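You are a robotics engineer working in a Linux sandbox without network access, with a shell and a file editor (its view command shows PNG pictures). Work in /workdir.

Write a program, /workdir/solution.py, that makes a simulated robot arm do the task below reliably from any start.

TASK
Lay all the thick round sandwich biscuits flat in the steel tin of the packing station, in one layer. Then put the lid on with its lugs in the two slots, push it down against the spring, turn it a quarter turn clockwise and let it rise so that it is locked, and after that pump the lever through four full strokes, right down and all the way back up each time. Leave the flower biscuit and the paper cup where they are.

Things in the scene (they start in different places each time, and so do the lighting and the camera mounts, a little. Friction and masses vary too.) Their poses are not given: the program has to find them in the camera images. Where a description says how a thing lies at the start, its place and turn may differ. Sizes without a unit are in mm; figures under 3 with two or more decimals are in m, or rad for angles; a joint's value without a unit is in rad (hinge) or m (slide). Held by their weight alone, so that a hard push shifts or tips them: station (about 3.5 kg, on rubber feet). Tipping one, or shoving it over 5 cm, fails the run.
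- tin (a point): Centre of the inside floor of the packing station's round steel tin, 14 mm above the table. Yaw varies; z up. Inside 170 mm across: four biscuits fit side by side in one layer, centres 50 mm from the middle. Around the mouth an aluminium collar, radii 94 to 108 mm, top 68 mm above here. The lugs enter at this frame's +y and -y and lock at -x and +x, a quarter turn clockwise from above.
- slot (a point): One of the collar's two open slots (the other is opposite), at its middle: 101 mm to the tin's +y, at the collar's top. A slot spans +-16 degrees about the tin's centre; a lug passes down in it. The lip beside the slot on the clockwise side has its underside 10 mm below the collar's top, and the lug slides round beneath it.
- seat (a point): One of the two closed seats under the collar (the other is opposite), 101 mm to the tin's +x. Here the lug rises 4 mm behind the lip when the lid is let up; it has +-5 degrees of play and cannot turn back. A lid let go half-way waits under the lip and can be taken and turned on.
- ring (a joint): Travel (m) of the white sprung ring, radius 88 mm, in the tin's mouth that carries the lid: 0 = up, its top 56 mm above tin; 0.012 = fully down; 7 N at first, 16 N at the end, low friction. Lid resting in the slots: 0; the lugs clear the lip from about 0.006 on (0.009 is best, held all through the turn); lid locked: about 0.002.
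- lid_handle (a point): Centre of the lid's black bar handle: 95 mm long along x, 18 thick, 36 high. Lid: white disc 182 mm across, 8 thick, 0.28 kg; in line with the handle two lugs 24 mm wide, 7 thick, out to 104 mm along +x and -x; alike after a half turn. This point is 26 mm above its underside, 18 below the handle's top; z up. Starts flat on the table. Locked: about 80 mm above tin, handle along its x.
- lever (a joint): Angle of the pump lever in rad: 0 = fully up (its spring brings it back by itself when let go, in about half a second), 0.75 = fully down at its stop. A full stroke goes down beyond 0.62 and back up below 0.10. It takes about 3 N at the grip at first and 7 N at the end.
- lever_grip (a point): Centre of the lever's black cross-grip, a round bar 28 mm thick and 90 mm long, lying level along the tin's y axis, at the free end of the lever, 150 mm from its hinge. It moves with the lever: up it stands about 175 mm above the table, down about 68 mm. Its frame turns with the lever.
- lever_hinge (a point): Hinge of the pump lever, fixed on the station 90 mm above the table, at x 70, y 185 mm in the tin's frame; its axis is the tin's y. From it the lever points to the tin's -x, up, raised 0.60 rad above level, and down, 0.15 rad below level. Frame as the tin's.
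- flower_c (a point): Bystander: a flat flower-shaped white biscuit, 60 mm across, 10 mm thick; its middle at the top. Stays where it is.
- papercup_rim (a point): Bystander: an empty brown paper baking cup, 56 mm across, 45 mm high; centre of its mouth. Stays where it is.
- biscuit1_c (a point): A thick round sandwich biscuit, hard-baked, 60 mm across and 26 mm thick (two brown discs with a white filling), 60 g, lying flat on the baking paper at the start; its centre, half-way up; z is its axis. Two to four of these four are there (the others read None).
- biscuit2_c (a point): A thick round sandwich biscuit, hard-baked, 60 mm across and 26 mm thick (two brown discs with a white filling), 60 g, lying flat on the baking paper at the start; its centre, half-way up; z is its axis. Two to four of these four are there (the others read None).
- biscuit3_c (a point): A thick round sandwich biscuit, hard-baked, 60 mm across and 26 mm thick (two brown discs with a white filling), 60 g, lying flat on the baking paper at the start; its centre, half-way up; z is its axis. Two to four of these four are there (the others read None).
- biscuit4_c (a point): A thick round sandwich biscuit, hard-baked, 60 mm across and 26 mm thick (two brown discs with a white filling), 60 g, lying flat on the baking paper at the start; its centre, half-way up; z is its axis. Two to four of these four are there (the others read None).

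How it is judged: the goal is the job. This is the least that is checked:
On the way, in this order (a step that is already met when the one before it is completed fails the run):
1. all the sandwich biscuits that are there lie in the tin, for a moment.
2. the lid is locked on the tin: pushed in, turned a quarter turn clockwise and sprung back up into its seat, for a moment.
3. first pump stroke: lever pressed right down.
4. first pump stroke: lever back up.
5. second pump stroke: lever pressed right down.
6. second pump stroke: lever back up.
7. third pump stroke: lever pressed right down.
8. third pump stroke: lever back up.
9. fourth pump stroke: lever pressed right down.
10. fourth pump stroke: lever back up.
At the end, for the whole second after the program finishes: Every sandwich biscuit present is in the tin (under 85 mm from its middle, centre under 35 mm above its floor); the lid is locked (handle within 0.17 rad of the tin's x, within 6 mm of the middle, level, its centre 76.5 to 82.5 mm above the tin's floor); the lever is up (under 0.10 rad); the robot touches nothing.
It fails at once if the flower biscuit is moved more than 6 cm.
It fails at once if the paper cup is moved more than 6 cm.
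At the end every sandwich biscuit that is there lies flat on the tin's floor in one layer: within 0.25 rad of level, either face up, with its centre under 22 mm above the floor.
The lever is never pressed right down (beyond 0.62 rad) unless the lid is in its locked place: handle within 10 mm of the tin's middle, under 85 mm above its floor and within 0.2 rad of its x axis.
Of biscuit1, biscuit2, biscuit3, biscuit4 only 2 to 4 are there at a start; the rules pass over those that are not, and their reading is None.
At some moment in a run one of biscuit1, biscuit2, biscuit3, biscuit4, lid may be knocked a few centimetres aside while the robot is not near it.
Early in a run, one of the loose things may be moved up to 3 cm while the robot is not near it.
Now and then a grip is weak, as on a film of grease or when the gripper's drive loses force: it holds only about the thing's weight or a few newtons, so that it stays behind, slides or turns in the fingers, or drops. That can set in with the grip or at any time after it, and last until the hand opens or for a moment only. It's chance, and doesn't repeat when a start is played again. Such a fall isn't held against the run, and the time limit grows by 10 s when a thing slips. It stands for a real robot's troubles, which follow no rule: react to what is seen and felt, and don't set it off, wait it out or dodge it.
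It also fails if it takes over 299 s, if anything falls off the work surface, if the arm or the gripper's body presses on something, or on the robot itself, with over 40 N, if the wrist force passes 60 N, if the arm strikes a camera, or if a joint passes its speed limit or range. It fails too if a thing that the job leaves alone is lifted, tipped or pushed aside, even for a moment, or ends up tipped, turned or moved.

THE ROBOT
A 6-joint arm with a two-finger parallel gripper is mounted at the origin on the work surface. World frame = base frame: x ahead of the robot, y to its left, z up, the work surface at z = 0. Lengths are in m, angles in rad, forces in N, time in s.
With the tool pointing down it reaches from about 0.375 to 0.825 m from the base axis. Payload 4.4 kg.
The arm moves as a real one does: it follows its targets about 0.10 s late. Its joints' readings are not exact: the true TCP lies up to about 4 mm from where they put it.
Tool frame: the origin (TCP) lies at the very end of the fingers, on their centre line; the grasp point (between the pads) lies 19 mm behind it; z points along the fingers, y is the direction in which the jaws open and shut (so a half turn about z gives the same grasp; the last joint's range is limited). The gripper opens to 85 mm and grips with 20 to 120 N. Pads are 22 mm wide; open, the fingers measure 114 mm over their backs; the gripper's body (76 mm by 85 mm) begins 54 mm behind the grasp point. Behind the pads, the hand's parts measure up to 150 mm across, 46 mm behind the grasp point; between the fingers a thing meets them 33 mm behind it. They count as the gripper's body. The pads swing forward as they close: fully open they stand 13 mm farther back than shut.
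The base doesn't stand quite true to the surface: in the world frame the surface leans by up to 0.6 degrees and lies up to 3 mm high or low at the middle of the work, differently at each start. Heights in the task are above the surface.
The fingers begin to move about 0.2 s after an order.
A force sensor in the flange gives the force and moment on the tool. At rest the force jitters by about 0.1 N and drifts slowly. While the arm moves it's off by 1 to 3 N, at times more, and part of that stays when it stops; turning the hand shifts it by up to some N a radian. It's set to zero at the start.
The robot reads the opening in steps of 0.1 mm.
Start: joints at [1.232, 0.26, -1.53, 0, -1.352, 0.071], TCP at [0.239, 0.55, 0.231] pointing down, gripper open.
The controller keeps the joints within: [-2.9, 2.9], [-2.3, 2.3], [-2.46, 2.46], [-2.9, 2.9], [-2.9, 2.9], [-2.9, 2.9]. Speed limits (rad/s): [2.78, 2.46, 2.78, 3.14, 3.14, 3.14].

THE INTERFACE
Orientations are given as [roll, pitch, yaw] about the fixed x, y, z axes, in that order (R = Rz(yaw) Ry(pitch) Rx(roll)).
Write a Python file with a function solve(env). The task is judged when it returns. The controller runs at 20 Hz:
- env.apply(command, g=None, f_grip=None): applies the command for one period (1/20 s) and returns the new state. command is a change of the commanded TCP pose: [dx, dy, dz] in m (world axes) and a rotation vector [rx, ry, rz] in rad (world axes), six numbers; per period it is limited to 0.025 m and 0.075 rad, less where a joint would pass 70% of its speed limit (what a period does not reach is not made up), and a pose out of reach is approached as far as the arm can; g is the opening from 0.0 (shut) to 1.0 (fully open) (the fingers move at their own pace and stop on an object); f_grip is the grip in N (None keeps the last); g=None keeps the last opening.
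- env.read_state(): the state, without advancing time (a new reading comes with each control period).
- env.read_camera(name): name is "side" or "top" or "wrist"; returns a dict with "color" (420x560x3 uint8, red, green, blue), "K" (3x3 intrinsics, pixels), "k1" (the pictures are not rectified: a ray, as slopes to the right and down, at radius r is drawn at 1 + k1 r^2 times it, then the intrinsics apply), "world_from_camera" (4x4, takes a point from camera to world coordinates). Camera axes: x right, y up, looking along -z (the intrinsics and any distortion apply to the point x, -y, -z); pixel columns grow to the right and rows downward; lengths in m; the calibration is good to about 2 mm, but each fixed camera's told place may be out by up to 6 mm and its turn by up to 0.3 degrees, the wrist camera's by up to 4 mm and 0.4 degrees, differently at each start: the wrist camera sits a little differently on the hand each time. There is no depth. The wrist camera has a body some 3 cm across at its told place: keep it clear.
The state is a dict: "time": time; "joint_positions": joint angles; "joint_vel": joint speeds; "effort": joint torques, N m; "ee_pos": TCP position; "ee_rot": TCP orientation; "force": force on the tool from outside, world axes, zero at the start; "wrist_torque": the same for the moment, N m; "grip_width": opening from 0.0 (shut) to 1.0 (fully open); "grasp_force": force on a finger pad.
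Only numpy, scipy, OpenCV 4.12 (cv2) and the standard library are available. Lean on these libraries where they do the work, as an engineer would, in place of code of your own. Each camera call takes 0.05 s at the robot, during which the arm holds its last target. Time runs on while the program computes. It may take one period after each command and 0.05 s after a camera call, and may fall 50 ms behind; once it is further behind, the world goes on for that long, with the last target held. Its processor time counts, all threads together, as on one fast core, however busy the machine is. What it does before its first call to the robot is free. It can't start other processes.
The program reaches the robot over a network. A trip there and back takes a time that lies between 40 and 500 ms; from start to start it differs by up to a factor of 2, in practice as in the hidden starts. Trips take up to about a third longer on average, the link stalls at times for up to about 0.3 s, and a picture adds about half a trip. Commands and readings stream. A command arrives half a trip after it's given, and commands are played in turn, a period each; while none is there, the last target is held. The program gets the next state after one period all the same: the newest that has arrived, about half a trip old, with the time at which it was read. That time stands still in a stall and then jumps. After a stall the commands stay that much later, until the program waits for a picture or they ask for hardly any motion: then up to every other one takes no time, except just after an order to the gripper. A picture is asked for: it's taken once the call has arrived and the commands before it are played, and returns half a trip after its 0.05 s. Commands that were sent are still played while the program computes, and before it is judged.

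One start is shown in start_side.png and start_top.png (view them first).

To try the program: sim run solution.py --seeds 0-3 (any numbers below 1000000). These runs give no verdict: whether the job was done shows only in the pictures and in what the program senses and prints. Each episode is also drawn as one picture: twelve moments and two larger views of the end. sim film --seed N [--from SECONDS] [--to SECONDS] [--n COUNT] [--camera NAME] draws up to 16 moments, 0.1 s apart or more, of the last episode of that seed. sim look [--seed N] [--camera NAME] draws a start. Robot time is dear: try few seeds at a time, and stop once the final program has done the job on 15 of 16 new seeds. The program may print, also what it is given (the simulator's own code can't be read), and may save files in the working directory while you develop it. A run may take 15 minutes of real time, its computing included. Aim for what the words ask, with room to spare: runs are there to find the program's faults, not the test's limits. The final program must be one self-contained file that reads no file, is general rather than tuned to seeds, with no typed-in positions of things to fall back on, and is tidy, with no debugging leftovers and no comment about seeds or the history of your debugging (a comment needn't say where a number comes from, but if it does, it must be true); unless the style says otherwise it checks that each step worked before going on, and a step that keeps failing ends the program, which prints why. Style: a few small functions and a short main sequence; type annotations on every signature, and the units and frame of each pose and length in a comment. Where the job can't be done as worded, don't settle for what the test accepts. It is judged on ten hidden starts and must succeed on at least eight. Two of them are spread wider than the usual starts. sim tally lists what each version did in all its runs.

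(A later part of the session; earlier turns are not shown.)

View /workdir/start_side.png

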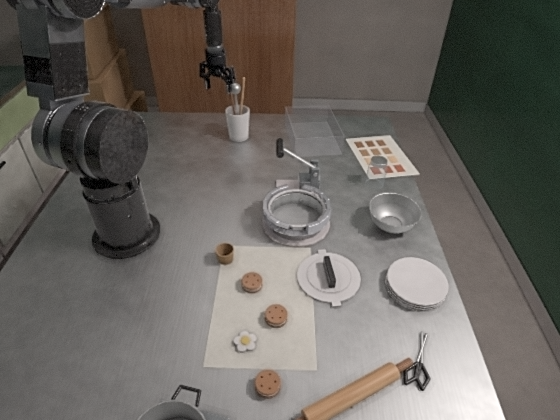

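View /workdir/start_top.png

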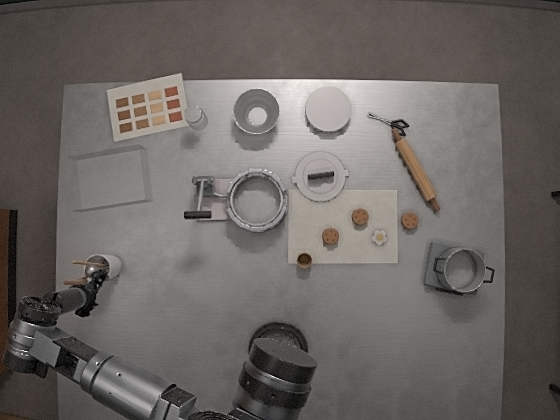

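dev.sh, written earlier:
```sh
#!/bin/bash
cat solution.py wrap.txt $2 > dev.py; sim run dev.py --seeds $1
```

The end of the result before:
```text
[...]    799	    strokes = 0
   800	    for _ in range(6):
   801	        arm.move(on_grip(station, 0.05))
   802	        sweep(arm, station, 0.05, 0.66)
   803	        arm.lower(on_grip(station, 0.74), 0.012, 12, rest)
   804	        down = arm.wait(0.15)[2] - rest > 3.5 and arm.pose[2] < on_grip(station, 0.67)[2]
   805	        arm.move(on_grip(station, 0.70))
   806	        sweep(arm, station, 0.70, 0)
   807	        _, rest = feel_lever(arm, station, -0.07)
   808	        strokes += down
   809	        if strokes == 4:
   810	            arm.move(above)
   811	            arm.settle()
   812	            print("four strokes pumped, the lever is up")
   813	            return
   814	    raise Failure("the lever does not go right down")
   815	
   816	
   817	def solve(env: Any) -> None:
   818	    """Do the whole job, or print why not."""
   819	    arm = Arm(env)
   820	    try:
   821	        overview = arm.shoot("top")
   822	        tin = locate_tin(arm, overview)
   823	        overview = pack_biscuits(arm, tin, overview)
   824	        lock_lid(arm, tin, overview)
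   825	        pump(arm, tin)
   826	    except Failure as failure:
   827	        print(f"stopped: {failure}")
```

```bash
cd /workdir && cat solution.py
```

```bash
cd /workdir && cat dev.sh; ls; sim tally | tail -40
```

```text
"""Pack the sandwich biscuits into the tin, lock the lid on and pump the lever four times.

Units are m, rad, N and s. A *pose* is an array [x, y, z, yaw] in the world frame: the hand's is
that of its TCP (it always points down), the tin's that of the centre of its floor, the lid's and
a biscuit's that of the centre of the underside. An *outline* lists edge points of a thing in the
thing's own frame, one per row: [x, y, z, normal x, y, z, sign], where sign is +1 if the picture
is brighter on the normal's side, -1 if it is darker there and 0 if it may be either.
"""
from operator import itemgetter
from typing import Any, NamedTuple

import cv2
import numpy as np
from scipy import ndimage, optimize
from scipy.spatial.transform import Rotation

Array = np.ndarray

PERIOD = 0.05                       # s, one control period
FULL_OPENING = 0.085                # m
CREEP = 0.0045                      # m/s, slow enough to meet something rigid
MAX_TWIST = 2.7                     # rad, hand yaw from the arm's bearing that the last joint allows
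WORK_CENTRE = np.array([0.5, 0.0])  # m, world: middle of the area that the top camera searches
CAMERA_AT = np.array([0.0725, -0.015, 0.142])  # m from the TCP, world axes at hand yaw 0
FINGER_ROW = 280                    # px, the wrist picture shows the fingers below this row
PARK = np.array([0.33, 0.36, 0.30, 0.8])       # hand pose, clear of the top camera's view

FLOOR_Z = 0.014                     # m, the tin's floor above the table
RING_Z, COLLAR_Z = 0.056, 0.068     # m, tin frame: tops of the sprung ring and of the collar
UNDER_LIP_Z = 0.052                 # m, tin frame: underside of a lid that waits under the lip
PUSH = 0.009                        # m, ring travel held during the turn
SITE_RADIUS = 0.047                 # m, tin frame: where the biscuits' centres go
HINGE = np.array([0.070, 0.185, 0.076])        # m, tin frame
LEVER_LENGTH, LEVER_RAISE, GRIP_RADIUS = 0.150, 0.60, 0.014   # m, rad above level, m
BISCUIT_RADIUS, BISCUIT_HEIGHT = 0.030, 0.026  # m
HANDLE_WIDTH = 0.018                # m
BISCUIT_HOLD, LID_HOLD = 0.0085, 0.021        # m, TCP above the underside of the thing held


class Failure(Exception):
    """A step that cannot be completed: the program ends."""


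class Slip(Exception):
    """A mishap with the thing in hand: let go, look again and carry on."""


# ---------------------------------------------------------------- geometry and outlines

def turn(yaw: float) -> Array:
    """Rotation matrix for yaw (rad) about z."""
    return Rotation.from_rotvec([0, 0, yaw]).as_matrix()


def wrap(angle: float, period: float = 2 * np.pi) -> float:
    """The equivalent angle (rad) nearest to zero."""
    return (angle + period / 2) % period - period / 2


def offset(pose: Array, x: float = 0, y: float = 0, z: float = 0, yaw: float = 0) -> Array:
    """World pose of something at x, y, z (m), yaw (rad) in the frame of the world pose given."""
    return pose + np.r_[turn(pose[3]) @ [x, y, z], yaw]


def at_height(pose: Array, z: float) -> Array:
    """The world pose with its z (m) replaced."""
    return np.r_[pose[:2], z, pose[3]]


def apart(a: Array, b: Array) -> float:
    """Horizontal distance (m) between two world points or poses."""
    return float(np.linalg.norm(a[:2] - b[:2]))


def bearing(point: Array) -> float:
    """Direction (rad) of a world point from the base."""
    return float(np.arctan2(point[1], point[0]))


def in_reach(point: Array) -> bool:
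    """Whether a world point (m) lies ahead of the base and within the arm's reach."""
    return point[0] > 0.15 and 0.3 < np.hypot(*point[:2]) < 0.84


def grip_centre(angle: float) -> Array:
    """Centre of the lever's grip (m, tin frame) at a lever angle (rad, 0 = up)."""
    return HINGE + LEVER_LENGTH * np.array([-np.cos(LEVER_RAISE - angle), 0, np.sin(LEVER_RAISE - angle)])


def edges(corners: Any, z: float, spacing: float, sign: int = 0) -> Array:
    """Outline of a counter-clockwise chain of xy corners at height z and of its half turn (m)."""
    rows = []
    for a, b in zip(np.array(corners), np.array(corners)[1:]):
        length = np.linalg.norm(b - a)
        dx, dy = (b - a) / length
        for t in np.linspace(0.15, 0.85, max(3, round(length / spacing))):
            rows.append([*(a + t * (b - a)), z, dy, -dx, 0, sign])
    return np.vstack([rows, np.array(rows) * [-1, -1, 1, -1, -1, 1, 1]])


def circle(radius: float, z: float, sign: int = 0) -> Array:
    """Outline of a level circle (m)."""
    angles = np.linspace(0, 2 * np.pi, 72, endpoint=False)
    return np.array([[radius * c, radius * s, z, c, s, 0, sign] for c, s in zip(np.cos(angles), np.sin(angles))])


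def collar_outline() -> Array:
    """Top face of the collar (tin frame): seven straight pieces from slot to slot."""
    angles = np.radians([-74, -53.3, -32.7, -12, 12, 32.7, 53.3, 74])
    corners = np.c_[np.cos(angles), np.sin(angles)] / np.cos(np.radians(10.6))
    return edges(np.vstack([0.108 * corners, 0.094 * corners[::-1], 0.108 * corners[:1]]), COLLAR_Z, 0.007)


COLLAR = collar_outline()
GRIP = edges([(0.014, -0.045), (0.014, 0.045), (-0.014, 0.045)], 0, 0.004, 1) + np.r_[grip_centre(0), 0, 0, 0, 0]
STATION = np.vstack([COLLAR, GRIP])
DISC = np.array([row for row in circle(0.091, 0.008) if abs(row[1]) > 0.016])
LUGS = edges([(0.091, -0.012), (0.104, -0.012), (0.104, 0.012), (0.091, 0.012)], 0.007, 0.005)
HANDLE = edges([(0.0475, -0.009), (0.0475, 0.009), (-0.0475, 0.009)], 0.035, 0.004, 1)
LID = np.vstack([DISC, HANDLE])     # without the lugs, which the collar hides once the lid is on
BISCUIT = circle(0.0293, BISCUIT_HEIGHT - 0.001, -1)


def placed(outline: Array, pose: Array) -> tuple[Array, Array]:
    """World points (m) and normals of an outline at a world pose."""
    rotation = turn(pose[3])
    return outline[:, :3] @ rotation.T + pose[:3], outline[:, 3:6] @ rotation.T


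def plane(centre: Array, z: float, half: float, step: float) -> Array:
    """Square grid of world points (m) at height z, reaching `half` to each side of centre."""
    line = np.arange(-half, half + step / 2, step)
    x, y = np.meshgrid(centre[0] + line, centre[1] + line, indexing="ij")
    return np.stack([x, y, np.full_like(x, z)], -1)


def peaks(score: Array, size: int) -> list[tuple[int, int]]:
    """Indices of the local maxima of a map, highest first."""
    found = np.argwhere((score == ndimage.maximum_filter(score, size)) & (score > 0))
    return sorted(map(tuple, found), key=lambda ij: -score[ij])


# ---------------------------------------------------------------- vision

class Shot:
    """A calibrated picture as log-ratio channels, which depend little on the lighting."""

    def __init__(self, camera: dict, shift: Array, last_row: float) -> None:
        """shift: correction of the camera's told place (m, camera axes)."""
        self.K, self.k1, self.last_row = np.array(camera["K"]), camera["k1"], last_row
        mount = np.array(camera["world_from_camera"])
        self.axes = mount[:3, :3]
        self.eye = mount[:3, 3] + self.axes @ shift     # m, world
        rgb = cv2.GaussianBlur(camera["color"].astype(np.float32) + 8, (0, 0), 0.7)
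        rgb[..., :2] /= np.percentile(rgb[..., :2] / rgb[..., 2:], 40, axis=(0, 1))     # white balance
        self.gray = np.log(rgb).mean(2)
        self.brown, self.yellow = np.log(rgb[..., 0] / rgb[..., 2]), np.log(rgb[..., 1] / rgb[..., 2])
        self.tint = (rgb[..., 0] - rgb[..., 2]) / rgb.mean()    # linear, so shadows do not shift its edges

    def project(self, points: Array) -> Array:
        """Pixels [column, row] of world points (m)."""
        local = (points - self.eye) @ self.axes
        slope = local[..., :2] * [1, -1] / -local[..., 2:]
        slope = slope * (1 + self.k1 * np.minimum((slope ** 2).sum(-1, keepdims=True), 1.5))
        return slope * np.diag(self.K)[:2] + self.K[:2, 2]

    def sample(self, channel: Array, points: Array) -> Array:
        """A channel's values at world points (m); NaN where they are out of sight."""
        column, row = np.moveaxis(self.project(points), -1, 0)
        values = ndimage.map_coordinates(channel, [row, column], order=1, cval=np.nan)
        return np.where(row > self.last_row, np.nan, values)

    def steps(self, channel: Array, points: Array, across: Array, sign: Array) -> Array:
        """Edge strength at world points, measured over the vectors +-across (m, world)."""
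        step = self.sample(channel, points + across) - self.sample(channel, points - across)
        return np.where(sign == 0, np.abs(step), step * sign)


def contrast(shot: Shot, outline: Array, pose: Array, width: float) -> float:
    """How well (up to 1) the picture has edges within width (m) of an outline at a world pose."""
    points, normals = placed(outline, pose)
    return float(np.tanh(np.nan_to_num(shot.steps(shot.gray, points, width * normals, outline[:, 6])) / 0.15).mean())


def fit(shot: Shot, channel: Array, outline: Array, guess: Array, doubt: tuple[float, float],
        reaches: tuple[float, ...] = (0.006, 0.004, 0.002, 0.0015)) -> tuple[Array, float]:
    """World pose that lays an outline on the picture's edges, and the share of it that lies on them.

    doubt: how uncertain the guess's height (m) and yaw (rad) are; reaches: how far (m) edges are sought, pass by pass.
    """
    pose, share = guess, 0.0
    for reach in reaches:
        points, normals = placed(outline, pose)
        pixel = np.linalg.norm(shot.eye - pose[:3]) / shot.K[0, 0]
        along = np.linspace(-1.5 * reach, 1.5 * reach, 61)
        probes = points[:, None] + along[:, None] * normals[:, None]
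        strength = shot.steps(channel, probes, pixel * normals[:, None], outline[:, 6:])
        visible = np.isfinite(strength).all(1)
        strength = np.nan_to_num(strength)
        crest = (strength == ndimage.maximum_filter1d(strength, 5, axis=1)) & (strength > 0.03)
        crest[:, [0, -1]] = False
        used = visible & crest.any(1)
        if used.sum() < 12:
            return pose, 0.0
        best = (np.sqrt(strength * crest) * np.exp(-0.5 * (along / reach) ** 2)).argmax(1)
        found = shot.project(probes[used, best[used]])
        tangent = (shot.project(points + 1e-3 * np.cross([0, 0, 1], normals)) - shot.project(points))[used]
        across = tangent[:, ::-1] * [1, -1] / np.linalg.norm(tangent, axis=1, keepdims=True)
        scale = max(0.7, reach / pixel / 3)

        def misses(trial: Array) -> Array:
            return ((shot.project(placed(outline[used], trial)[0]) - found) * across).sum(1)

        def cost(trial: Array) -> Array:
            miss = misses(trial)
            robust = np.sign(miss) * scale * np.sqrt(np.log1p((miss / scale) ** 2))
            return np.r_[robust, (trial - guess)[2:] / doubt]

        pose = optimize.least_squares(cost, pose, x_scale=[1e-3, 1e-3, 3e-3, 1e-2], max_nfev=15).x
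        share = (np.abs(misses(pose)) < 1.3).sum() / visible.sum()
    return pose, float(share)


def search(shot: Shot, outline: Array, bar: Array, bar_width: float, area: Array) -> tuple[Array, float]:
    """Find a thing by the black bar that it carries: its world pose and a score (up to 1).

    bar: the bar's pose in the thing's frame; area: 3 mm grid of world points at the bar's height.
    """
    image = shot.sample(shot.gray, area)
    image = np.where(np.isnan(image), np.nanmedian(image), image)
    angles, darkness = np.radians(np.arange(0, 180, 10)), []
    for angle in angles:
        u, v = np.abs(np.tensordot(turn(-angle)[:2, :2], 0.003 * np.mgrid[-22:23, -22:23], 1))
        core = (u < 0.043) & (v < bar_width / 2)
        rim = (u < 0.060) & (v < bar_width / 2 + 0.018) & ~((u < 0.048) & (v < bar_width / 2 + 0.004))
        darkness.append(cv2.filter2D(image, -1, rim / rim.sum() - core / core.sum()))
    darkest, direction = np.max(darkness, 0), angles[np.argmax(darkness, 0)]
    candidates = []
    for ij in [ij for ij in peaks(darkest, 15) if in_reach(area[ij])][:20]:
        yaws = direction[ij] - bar[3] + np.radians(np.r_[-12:13:2, 168:193:2])
        poses = [offset(np.r_[area[ij], wrap(yaw)], *-bar[:3]) for yaw in yaws]
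        candidates.append(max(((pose, contrast(shot, outline, pose, 0.005), ij) for pose in poses), key=itemgetter(1)))
    results = [(np.zeros(4), 0.0)]
    for pose, _, ij in sorted(candidates, key=itemgetter(1))[-5:]:
        pose, share = fit(shot, shot.gray, outline, pose, (0.001, 1), (0.008, 0.004))
        results.append((pose, share * contrast(shot, outline, pose, 0.004) * min(darkest[ij] / 0.4, 1)))
    return max(results, key=itemgetter(1))


def search_lid(shot: Shot, centre: Array, half: float, heights: list[float]) -> tuple[Array, float]:
    """Best world pose and score for a lid within half (m) of centre, at one of the heights (m, world)."""
    handle = np.array([0, 0, 0.038, 0])
    return max((search(shot, LID, handle, 0.020, plane(centre, z + handle[2], half, 0.003)) for z in heights),
               key=itemgetter(1))


def brown_spots(shot: Shot, area: Array, longest: float = np.inf) -> list[Array]:
    """Centres (m, world) of the brown patches on a grid of world points that could hold a biscuit.

    A patch whose core is longer than `longest` (m) is passed over.
    """
    step = area[1, 0, 0] - area[0, 0, 0]
    depth = ndimage.distance_transform_edt(shot.sample(shot.brown, area) > 0.2) * step
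    depth = ndimage.gaussian_filter(depth, 0.003 / step)
    cores, _ = ndimage.label(depth > 0.014)
    short = [False] + [np.hypot(*cores[box].shape) * step < longest for box in ndimage.find_objects(cores)]
    spots: list[Array] = []
    for ij in peaks(depth, 5):
        if short[cores[ij]] and all(apart(area[ij], spot) > 0.04 for spot in spots):
            spots.append(area[ij])
    return spots


class Round(NamedTuple):
    """A round brown thing seen from the wrist."""
    pose: Array     # world
    level: bool     # its outline is that of a biscuit lying level
    dotted: bool    # it shows a biscuit's five dots


def has_dots(shot: Shot, pose: Array) -> bool:
    """Whether the top of a round thing at a world pose shows a biscuit's ring of five dark dots."""
    top = plane(pose, pose[2] + BISCUIT_HEIGHT, 0.026, 0.001)
    gray = np.nan_to_num(shot.sample(shot.gray, top), nan=9)
    depth = ndimage.black_tophat(gray, 9) * (np.linalg.norm(top[..., :2] - pose[:2], axis=2) < 0.023)
    labels, count = ndimage.label(depth > 0.22)
    dots = [top[labels == label] for label in range(1, count + 1)]
    return sum(7 < len(dot) < 33 and 0.015 < apart(dot.mean(0), pose) < 0.020 for dot in dots) >= 4


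def round_things(shot: Shot, centre: Array, z: float) -> list[Round]:
    """The round brown things about a world point, on a surface at world height z (m)."""
    things = []
    for spot in brown_spots(shot, plane(centre, z + BISCUIT_HEIGHT, 0.17, 0.0015)):
        fits = [(np.r_[spot[:2], z, 0], 0.2)]
        for rise in (0, BISCUIT_HEIGHT, COLLAR_Z):      # it may lie on another or on the collar
< truncated lines 297-515 >
...SITE_RADIUS / np.sqrt(2)
    return [offset(tin, x * d, y * d, 0, x * y * np.pi / 4) for x, y in ((1, 1), (-1, 1), (1, -1), (-1, -1))]


def site_room(site: Array, packed: list[Round]) -> float:
    """Gap (m) that a biscuit at a site would leave to the nearest one in the tin."""
    return min((apart(site, other.pose) for other in packed), default=1) - 2 * BISCUIT_RADIUS


def pick_biscuit(arm: Arm, tin: Array, biscuit: Round, discs: Array, best_yaw: float) -> Array:
    """Lift a biscuit above the collar; returns its place from the TCP (m, axes turned with the hand)."""
    hand, opening, room = plan_grasp(biscuit.pose, discs, tin, best_yaw)
    carry_z = max(tin[2] + COLLAR_Z + 0.024, hand[2] + 0.035)
    arm.move(at_height(hand, carry_z), opening)
    rest = arm.arrive(offset(hand, z=0.016))
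    arm.lower(hand, 0.02 if biscuit.level and room > 0.004 else CREEP, 5, rest)
    if arm.pose[2] > hand[2] + 0.008:
        raise Slip("the fingers have landed on something")
    arm.grasp(2 * BISCUIT_RADIUS, 20)
    in_hand = turn(-hand[3]) @ (biscuit.pose - arm.pose)[:3] * [1, 0, 1]
    arm.move(at_height(arm.target, carry_z))
    return in_hand


def lay_biscuit(arm: Arm, in_hand: Array, places: list[Array]) -> None:
    """Lower the held biscuit to just above the first of these world poses that is not blocked."""
    carry_z = arm.target[2]
    for place in places:
        goal = offset(place, *np.array([0, 0, 0.002]) - in_hand)
        arm.travel(at_height(goal, carry_z), carry_z)
        arm.lower(goal, CREEP, 3, arm.arrive(offset(goal, z=BISCUIT_HEIGHT + 0.002)))
        if arm.pose[2] < goal[2] + 0.017:
            return
        print("that place is taken")


def move_biscuit(arm: Arm, tin: Array, biscuit: Round, discs: Array, packed: list[Round]) -> bool:
    """Take a biscuit to a free site in the tin, or else put it back; False if it stays behind."""
    ranked = sorted(sites(tin), key=lambda site: -min(site_room(site, packed), 0.002))
    free = ranked[:1] + [site for site in ranked[1:] if site_room(site, packed) > 0]
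    taken = True
    try:
        in_hand = pick_biscuit(arm, tin, biscuit, discs, free[0][3])
        lay_biscuit(arm, in_hand, free + [np.r_[biscuit.pose[:3], arm.target[3]]])
    except Slip as slip:
        print(f"biscuit: {slip}")
        taken = apart(arm.target, biscuit.pose) > 0.04
    arm.fingers(0.068)
    return taken


def look_in_tin(arm: Arm, tin: Array, expected: int) -> list[Round]:
    """The biscuits in the tin or on its collar; a higher view takes in more if there are too few."""
    for height in (0.29, 0.42):
        shot = arm.look(offset(tin, z=BISCUIT_HEIGHT), height, np.clip(arm.target[3], tin[3] - 0.8, tin[3] + 0.8))
        seen = [thing for thing in round_things(shot, tin, tin[2])
                if apart(thing.pose, tin) < (0.12 if thing.pose[2] > tin[2] + 0.035 else 0.085)]
        if len(seen) >= expected:
            break
    return seen


def tidy_tin(arm: Arm, tin: Array, expected: int) -> list[Round]:
    """The biscuits in the tin, after laying again any that is not flat or that blocks a second site."""
    for _ in range(6):
        packed = look_in_tin(arm, tin, expected)
        wrong = [thing for thing in packed if not thing.level or thing.pose[2] > tin[2] + 0.009]
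        if not wrong and sum(site_room(site, packed) > 0 for site in sites(tin)) < 4 - len(packed):
            stray = max(packed, key=lambda thing: min(apart(thing.pose, site) for site in sites(tin)))
            stray.pose[2] = tin[2]
            wrong = [stray]
        if not wrong:
            return packed
        print("laying a biscuit in the tin again")
        worst = max(wrong, key=lambda thing: thing.pose[2])
        worst.pose[2] = max(worst.pose[2], tin[2])
        others = [thing for thing in packed if thing is not worst]
        discs = np.array([[*thing.pose[:2], BISCUIT_RADIUS] for thing in others]).reshape(-1, 3)
        move_biscuit(arm, tin, worst, discs, others)
    raise Failure("the biscuits in the tin will not lie flat side by side")


def look_at_spot(arm: Arm, spot: Array, table_z: float) -> tuple[Shot, Round | None]:
    """The round thing nearest to a world point, seen from straight above, and that picture."""
    for _ in range(3):
        shot = arm.look(spot, 0.26)
        thing = min(round_things(shot, spot, table_z), key=lambda other: apart(other.pose, spot), default=None)
        if thing is None or apart(thing.pose, spot) > 0.09:
            break
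        if apart(thing.pose, spot) < 0.018:
            return shot, thing
        spot = np.r_[thing.pose[:2], spot[2]]
    return shot, None


def pack_biscuits(arm: Arm, tin: Array, overview: Shot) -> Shot:
    """Lay every sandwich biscuit in the tin; returns the top picture that shows none left outside."""
    bystanders: list[Array] = []     # world points of brown things that are no biscuits
    packed: list[Round] = []
    count = 0
    for attempt in range(6):
        spots = [spot for spot in brown_spots(overview, plane(WORK_CENTRE, BISCUIT_HEIGHT, 0.66, 0.003), 0.12)
                 if in_reach(spot) and apart(spot, tin) > 0.075 and all(apart(spot, b) > 0.04 for b in bystanders)]
        if not spots:
            if len(packed) < max(count, 2):
                raise Failure("a biscuit is missing")
            print(f"{len(packed)} biscuits lie flat in the tin")
            return overview
        lid, _ = search_lid(overview, WORK_CENTRE, 0.54, [0])
        for spot in sorted(spots, key=lambda point: apart(point, tin)):
            for retry in range(3):
                shot, thing = look_at_spot(arm, spot, tin[2] - FLOOR_Z)
                if thing is None or any(apart(thing.pose, b) < 0.04 for b in bystanders):
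                    bystanders += [spot] if attempt else []
                    break
                fallen = retry > 0 or (attempt > 0 and len(packed) < count)     # then it may lie askew or face down
                if not (thing.dotted or fallen):
                    bystanders.append(thing.pose)
                    break
                if move_biscuit(arm, tin, thing, obstacles(shot, thing.pose, lid), packed):
                    count += attempt == 0
                    packed = tidy_tin(arm, tin, len(packed) + 1)
                    break
        overview = arm.overview()
    raise Failure("a biscuit is still outside the tin after repeated tries")


# ---------------------------------------------------------------- the lid

def handle_yaw(lid: Array, tin: Array) -> float:
    """The hand's world yaw (rad) along the handle: near those needed on the tin and within the last joint's range."""
    middle = min(tin[3] + np.pi / 4, bearing(lid) + MAX_TWIST - np.pi / 2)
    return middle + wrap(lid[3] - middle, np.pi)


def locate_lid(arm: Arm, tin: Array, guess: Array | None) -> Array:
    """World pose of the lid, from the wrist: at a guessed world pose, else where the top camera sees it.

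    If it is on the tin, the tin's pose is brought up to date too, since the station slides easily.
    """
    heights = [tin[2] - FLOOR_Z, tin[2] + RING_Z]
    for _ in range(4):
        if guess is None:
            guess, score = search_lid(arm.overview(), WORK_CENTRE, 0.54, heights)
            if score < 0.25:
                break
        on_tin = apart(guess, tin) < 0.05
        shot = arm.look(guess, 0.37 if on_tin else 0.33, handle_yaw(guess, tin))
        if on_tin and (seen := measure_tin(shot, tin)) is not None:
            tin[[0, 1, 3]] = seen[[0, 1, 3]]
        lid, score = search_lid(shot, guess, 0.15, heights)
        lid, share = fit(shot, shot.gray, LID, lid, (0.02, 1)) if score > 0.35 else (lid, 0)
        if share > 0.45 and apart(lid, guess) < 0.02:
            return lid
        guess = lid if score > 0.2 and apart(lid, guess) >= 0.02 else None
    raise Failure("the lid cannot be found")


def grasp_lid(arm: Arm, lid: Array, tin: Array) -> Array:
    """Take the handle; returns the lid's place from the TCP (m, axes turned with the hand)."""
    hand = offset(lid, z=LID_HOLD)
    hand[3] = handle_yaw(lid, tin)
    arm.move(at_height(hand, max(hand[2] + 0.06, tin[2] + COLLAR_Z + 0.02)), 0.05)
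    speed = 0.02 if lid[2] < tin[2] - 0.004 else 0.008      # off the table it may lie askew
    if not arm.lower(hand, speed, 5, arm.arrive(offset(hand, z=0.03))) and arm.pose[2] > hand[2] + 0.012:
        raise Slip("the fingers have landed on something")
    arm.grasp(HANDLE_WIDTH, 50)
    return turn(-hand[3]) @ (lid - arm.pose)[:3] * [1, 0, 1]


def sight_lid(arm: Arm, tin: Array, in_hand: Array) -> None:
    """Correct the tin's pose and in_hand from one close picture of the held lid over the collar."""
    arm.settle()
    shot = arm.shoot("wrist")
    reaches = (0.006, 0.003, 0.0015, 0.001)
    collar, share = fit(shot, shot.gray, COLLAR[np.hypot(*COLLAR[:, :2].T) > 0.098], tin, (0.002, 1), reaches)
    if share > 0.65:
        tin[:2] = collar[:2]
    lid, share = fit(shot, shot.gray, np.vstack([DISC, LUGS]), offset(arm.pose, *in_hand), (0.002, 1), reaches)
    if share > 0.75:
        in_hand[:2] = (turn(-arm.pose[3]) @ (lid - arm.pose)[:3])[:2]


def insert_lid(arm: Arm, tin: Array, in_hand: Array) -> float:
    """Lower the held lid through the slots onto the ring; returns the TCP's world height there (m)."""
    def hand_at(z: float) -> Array:
        return offset(offset(tin, z=z, yaw=np.pi / 2), *-in_hand)

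    carry_z = max(hand_at(COLLAR_Z + 0.024)[2], arm.target[2] + 0.02)
    arm.travel(at_height(hand_at(0), carry_z), carry_z)
    sight_lid(arm, tin, in_hand)
    rest = arm.arrive(hand_at(COLLAR_Z + 0.006))
    if not arm.lower(hand_at(RING_Z + 0.005), CREEP, 3, rest):
        raise Slip("it touches down too high")
    if arm.lower(hand_at(RING_Z - 0.006), 0.006, 3, rest, back_off=False):
        raise Slip("the ring is not felt")
    return arm.pose[2]


def twist_lid(arm: Arm, tin: Array, in_hand: Array, ring_z: float) -> None:
    """Push the held lid in, turn it clockwise to the seat and let it rise.

    ring_z: the TCP's world height (m) with the lid on the unpressed ring.
    """
    def hand_at(yaw: float) -> Array:
        return offset(np.r_[tin[:2], ring_z - PUSH, yaw], *-in_hand[:2])

    start, end, rest = arm.target[3], tin[3], arm.state["force"][2]
    pushed = arm.lower(hand_at(start), 0.006, 18, rest)
    sag = np.array([0, 0, min(arm.error(hand_at(start))[2], 0), 0])     # what the arm yields to the spring
    if not (pushed and arm.lower(hand_at(start) + sag, 0.006, 18, rest)):
        raise Slip("it does not go down")
    load = arm.wait(0.1)
    for part in np.linspace(0, 1, int(abs(end - start) / (0.4 * PERIOD)) + 2):
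        arm.step(hand_at(start + part * (end - start)) + (1 - part / 2) * sag - arm.target)
        if abs(arm.state["wrist_torque"][2] - load[3]) > 1.0:
            arm.move(np.r_[arm.target[:3], arm.pose[3]])
            raise Slip("it jams")
    arm.settle()
    arm.move(offset(arm.target, z=0.003))


def lock_lid(arm: Arm, tin: Array, overview: Shot) -> None:
    """Put the lid on and lock it, carrying on from wherever a slip leaves it."""
    guess, score = search_lid(overview, WORK_CENTRE, 0.54, [0])
    lid = locate_lid(arm, tin, guess if score > 0.25 else None)
    sunk = False        # it was felt to rest on the ring and has not been lifted since
    for _ in range(7):
        to_turn = handle_yaw(lid, tin) - tin[3]         # rad: pi/2 in the slots, 0 when locked
        sunk = sunk and to_turn < np.radians(85)        # its lugs are then under the lip
        if sunk and abs(to_turn) < 0.06:
            print(f"lid locked, {apart(lid, tin) * 1e3:.1f} mm and {abs(to_turn):.3f} rad from its place")
            return
        if sunk:
            lid[2] = tin[2] + (UNDER_LIP_Z if to_turn < np.radians(79) else RING_Z - 0.001)
        try:
            in_hand = grasp_lid(arm, lid, tin)
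            ring_z = tin[2] + RING_Z - in_hand[2] if sunk else insert_lid(arm, tin, in_hand)
            sunk = True
            twist_lid(arm, tin, in_hand, ring_z)
        except Slip as slip:
            print(f"lid: {slip}")
        arm.fingers(0.05)
        lid = locate_lid(arm, tin, at_height(arm.pose, tin[2] + (RING_Z if apart(arm.pose, tin) < 0.1 else -FLOOR_Z)))
    raise Failure("the lid does not lock")


# ---------------------------------------------------------------- the lever

def on_grip(station: Array, angle: float) -> Array:
    """The hand's world pose with its shut fingertips on the grip at a lever angle (rad)."""
    rolled = GRIP_RADIUS * (0.375 - angle)      # the tips roll with the bar and need not slide on it
    return offset(station, *grip_centre(angle) + [rolled, 0, GRIP_RADIUS])


def feel_lever(arm: Arm, station: Array, start: float) -> tuple[float, float]:
    """Come from the lever angle `start` (rad, above the top) and touch the grip, which must be fully up.

    Returns how much higher than expected it is (m) and the idle force z (N).
    """
    for _ in range(3):
        arm.move(on_grip(station, start), seconds=0.6)
        rest = arm.settle()[2]
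        arm.lower(on_grip(station, 0.075), 0.012, 1.5, rest, back_off=False)
        lift = arm.pose[2] - on_grip(station, 0)[2]
        if arm.settle()[2] - rest > 1.2:
            return lift, rest
    raise Failure("the lever is not up")


def sweep(arm: Arm, station: Array, start: float, end: float) -> None:
    """Follow the grip's arc between two lever angles (rad)."""
    t = np.linspace(0, 1, 46)
    for angle in start + (end - start) * t * t * (3 - 2 * t):
        arm.step(on_grip(station, angle) - arm.target)


def pump(arm: Arm, tin: Array) -> None:
    """Press the lever through four strokes with the fingertips; its spring brings it up under them."""
    above = offset(on_grip(tin, -0.12), z=0.035)
    arm.travel(above, above[2], 0)
    arm.arrive(on_grip(tin, -0.12))
    lift, rest = feel_lever(arm, tin, -0.12)
    station = offset(tin, z=lift)
    strokes = 0
    for _ in range(6):
        arm.move(on_grip(station, 0.05))
        sweep(arm, station, 0.05, 0.66)
        arm.lower(on_grip(station, 0.74), 0.012, 12, rest)
        down = arm.wait(0.15)[2] - rest > 3.5 and arm.pose[2] < on_grip(station, 0.67)[2]
        arm.move(on_grip(station, 0.70))
        sweep(arm, station, 0.70, 0)
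        _, rest = feel_lever(arm, station, -0.07)
        strokes += down
        if strokes == 4:
            arm.move(above)
            arm.settle()
            print("four strokes pumped, the lever is up")
            return
    raise Failure("the lever does not go right down")


def solve(env: Any) -> None:
    """Do the whole job, or print why not."""
    arm = Arm(env)
    try:
        overview = arm.shoot("top")
        tin = locate_tin(arm, overview)
        overview = pack_biscuits(arm, tin, overview)
        lock_lid(arm, tin, overview)
        pump(arm, tin)
    except Failure as failure:
        print(f"stopped: {failure}")
```

```text
#!/bin/bash
cat solution.py wrap.txt $2 > dev.py; sim run dev.py --seeds $1
b1.txt
b2.txt
data
dev.py
dev.sh
dev_11.py
dev_12.py
dev_3.py
dev_4.py
dev_5.py
dev_6.py
dev_8.py
dev_9.py
devsrc.py
ed.py
explore.py
f1.txt
f2.txt
f3.txt
inj.sh
inj2.sh
lg.py
m.png
m2.png
new.py
new2.py
o3.txt
o4.txt
o5.txt
pics
pk.py
plot.py
show.py
solution.py
start_side.png
start_top.png
t1.py
t2.py
t3.py
t4.py
t5.py
t6.py
t7.py
t8.py
tail.py
tops
v.py
vis.py
wrap.txt
x.py
versions 1-9: 14 runs
version 10, dev_12.py: 1 runs, on seeds 12; peak wrist force 22 N, highest fall 58 mm, largest shift of a thing to be left alone 0 mm
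version 11, dev_6.py: 1 runs, on seeds 6; peak wrist force 26 N, highest fall 57 mm, largest shift of a thing to be left alone 0 mm
version 12, dev_3.py: 1 runs, on seeds 3; peak wrist force 36 N, highest fall 17 mm, largest shift of a thing to be left alone 0 mm
version 13, dev_9.py: 1 runs, on seeds 9; peak wrist force 71 N, highest fall 10 mm, largest shift of a thing to be left alone 6 mm
version 14, dev_8.py: 1 runs, on seeds 8; peak wrist force 19 N, highest fall 6 mm, largest shift of a thing to be left alone 0 mm
version 15, dev_11.py: 1 runs, on seeds 11; peak wrist force 28 N, highest fall 25 mm, largest shift of a thing to be left alone 0 mm
version 16, dev_9.py: 1 runs, on seeds 9; peak wrist force 61 N, highest fall 19 mm, largest shift of a thing to be left alone 6 mm
version 17, dev.py: 1 runs, on seeds 13; peak wrist force 15 N, highest fall 0 mm, largest shift of a thing to be left alone 0 mm
version 18, dev_3.py: 1 runs, on seeds 3; peak wrist force 24 N, highest fall 76 mm, largest shift of a thing to be left alone 0 mm
version 19, dev.py: 8 runs, on seeds 100-107; peak wrist force 23 N, highest fall 1 mm, largest shift of a thing to be left alone 0 mm
version 20, dev.py: 3 runs, on seeds 104,108-109; peak wrist force 32 N, highest fall 1 mm, largest shift of a thing to be left alone 0 mm
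version 21, dev_9.py: 1 runs, on seeds 9; peak wrist force 28 N, highest fall 20 mm, largest shift of a thing to be left alone 6 mm
The program as it stands hasn't run.
```

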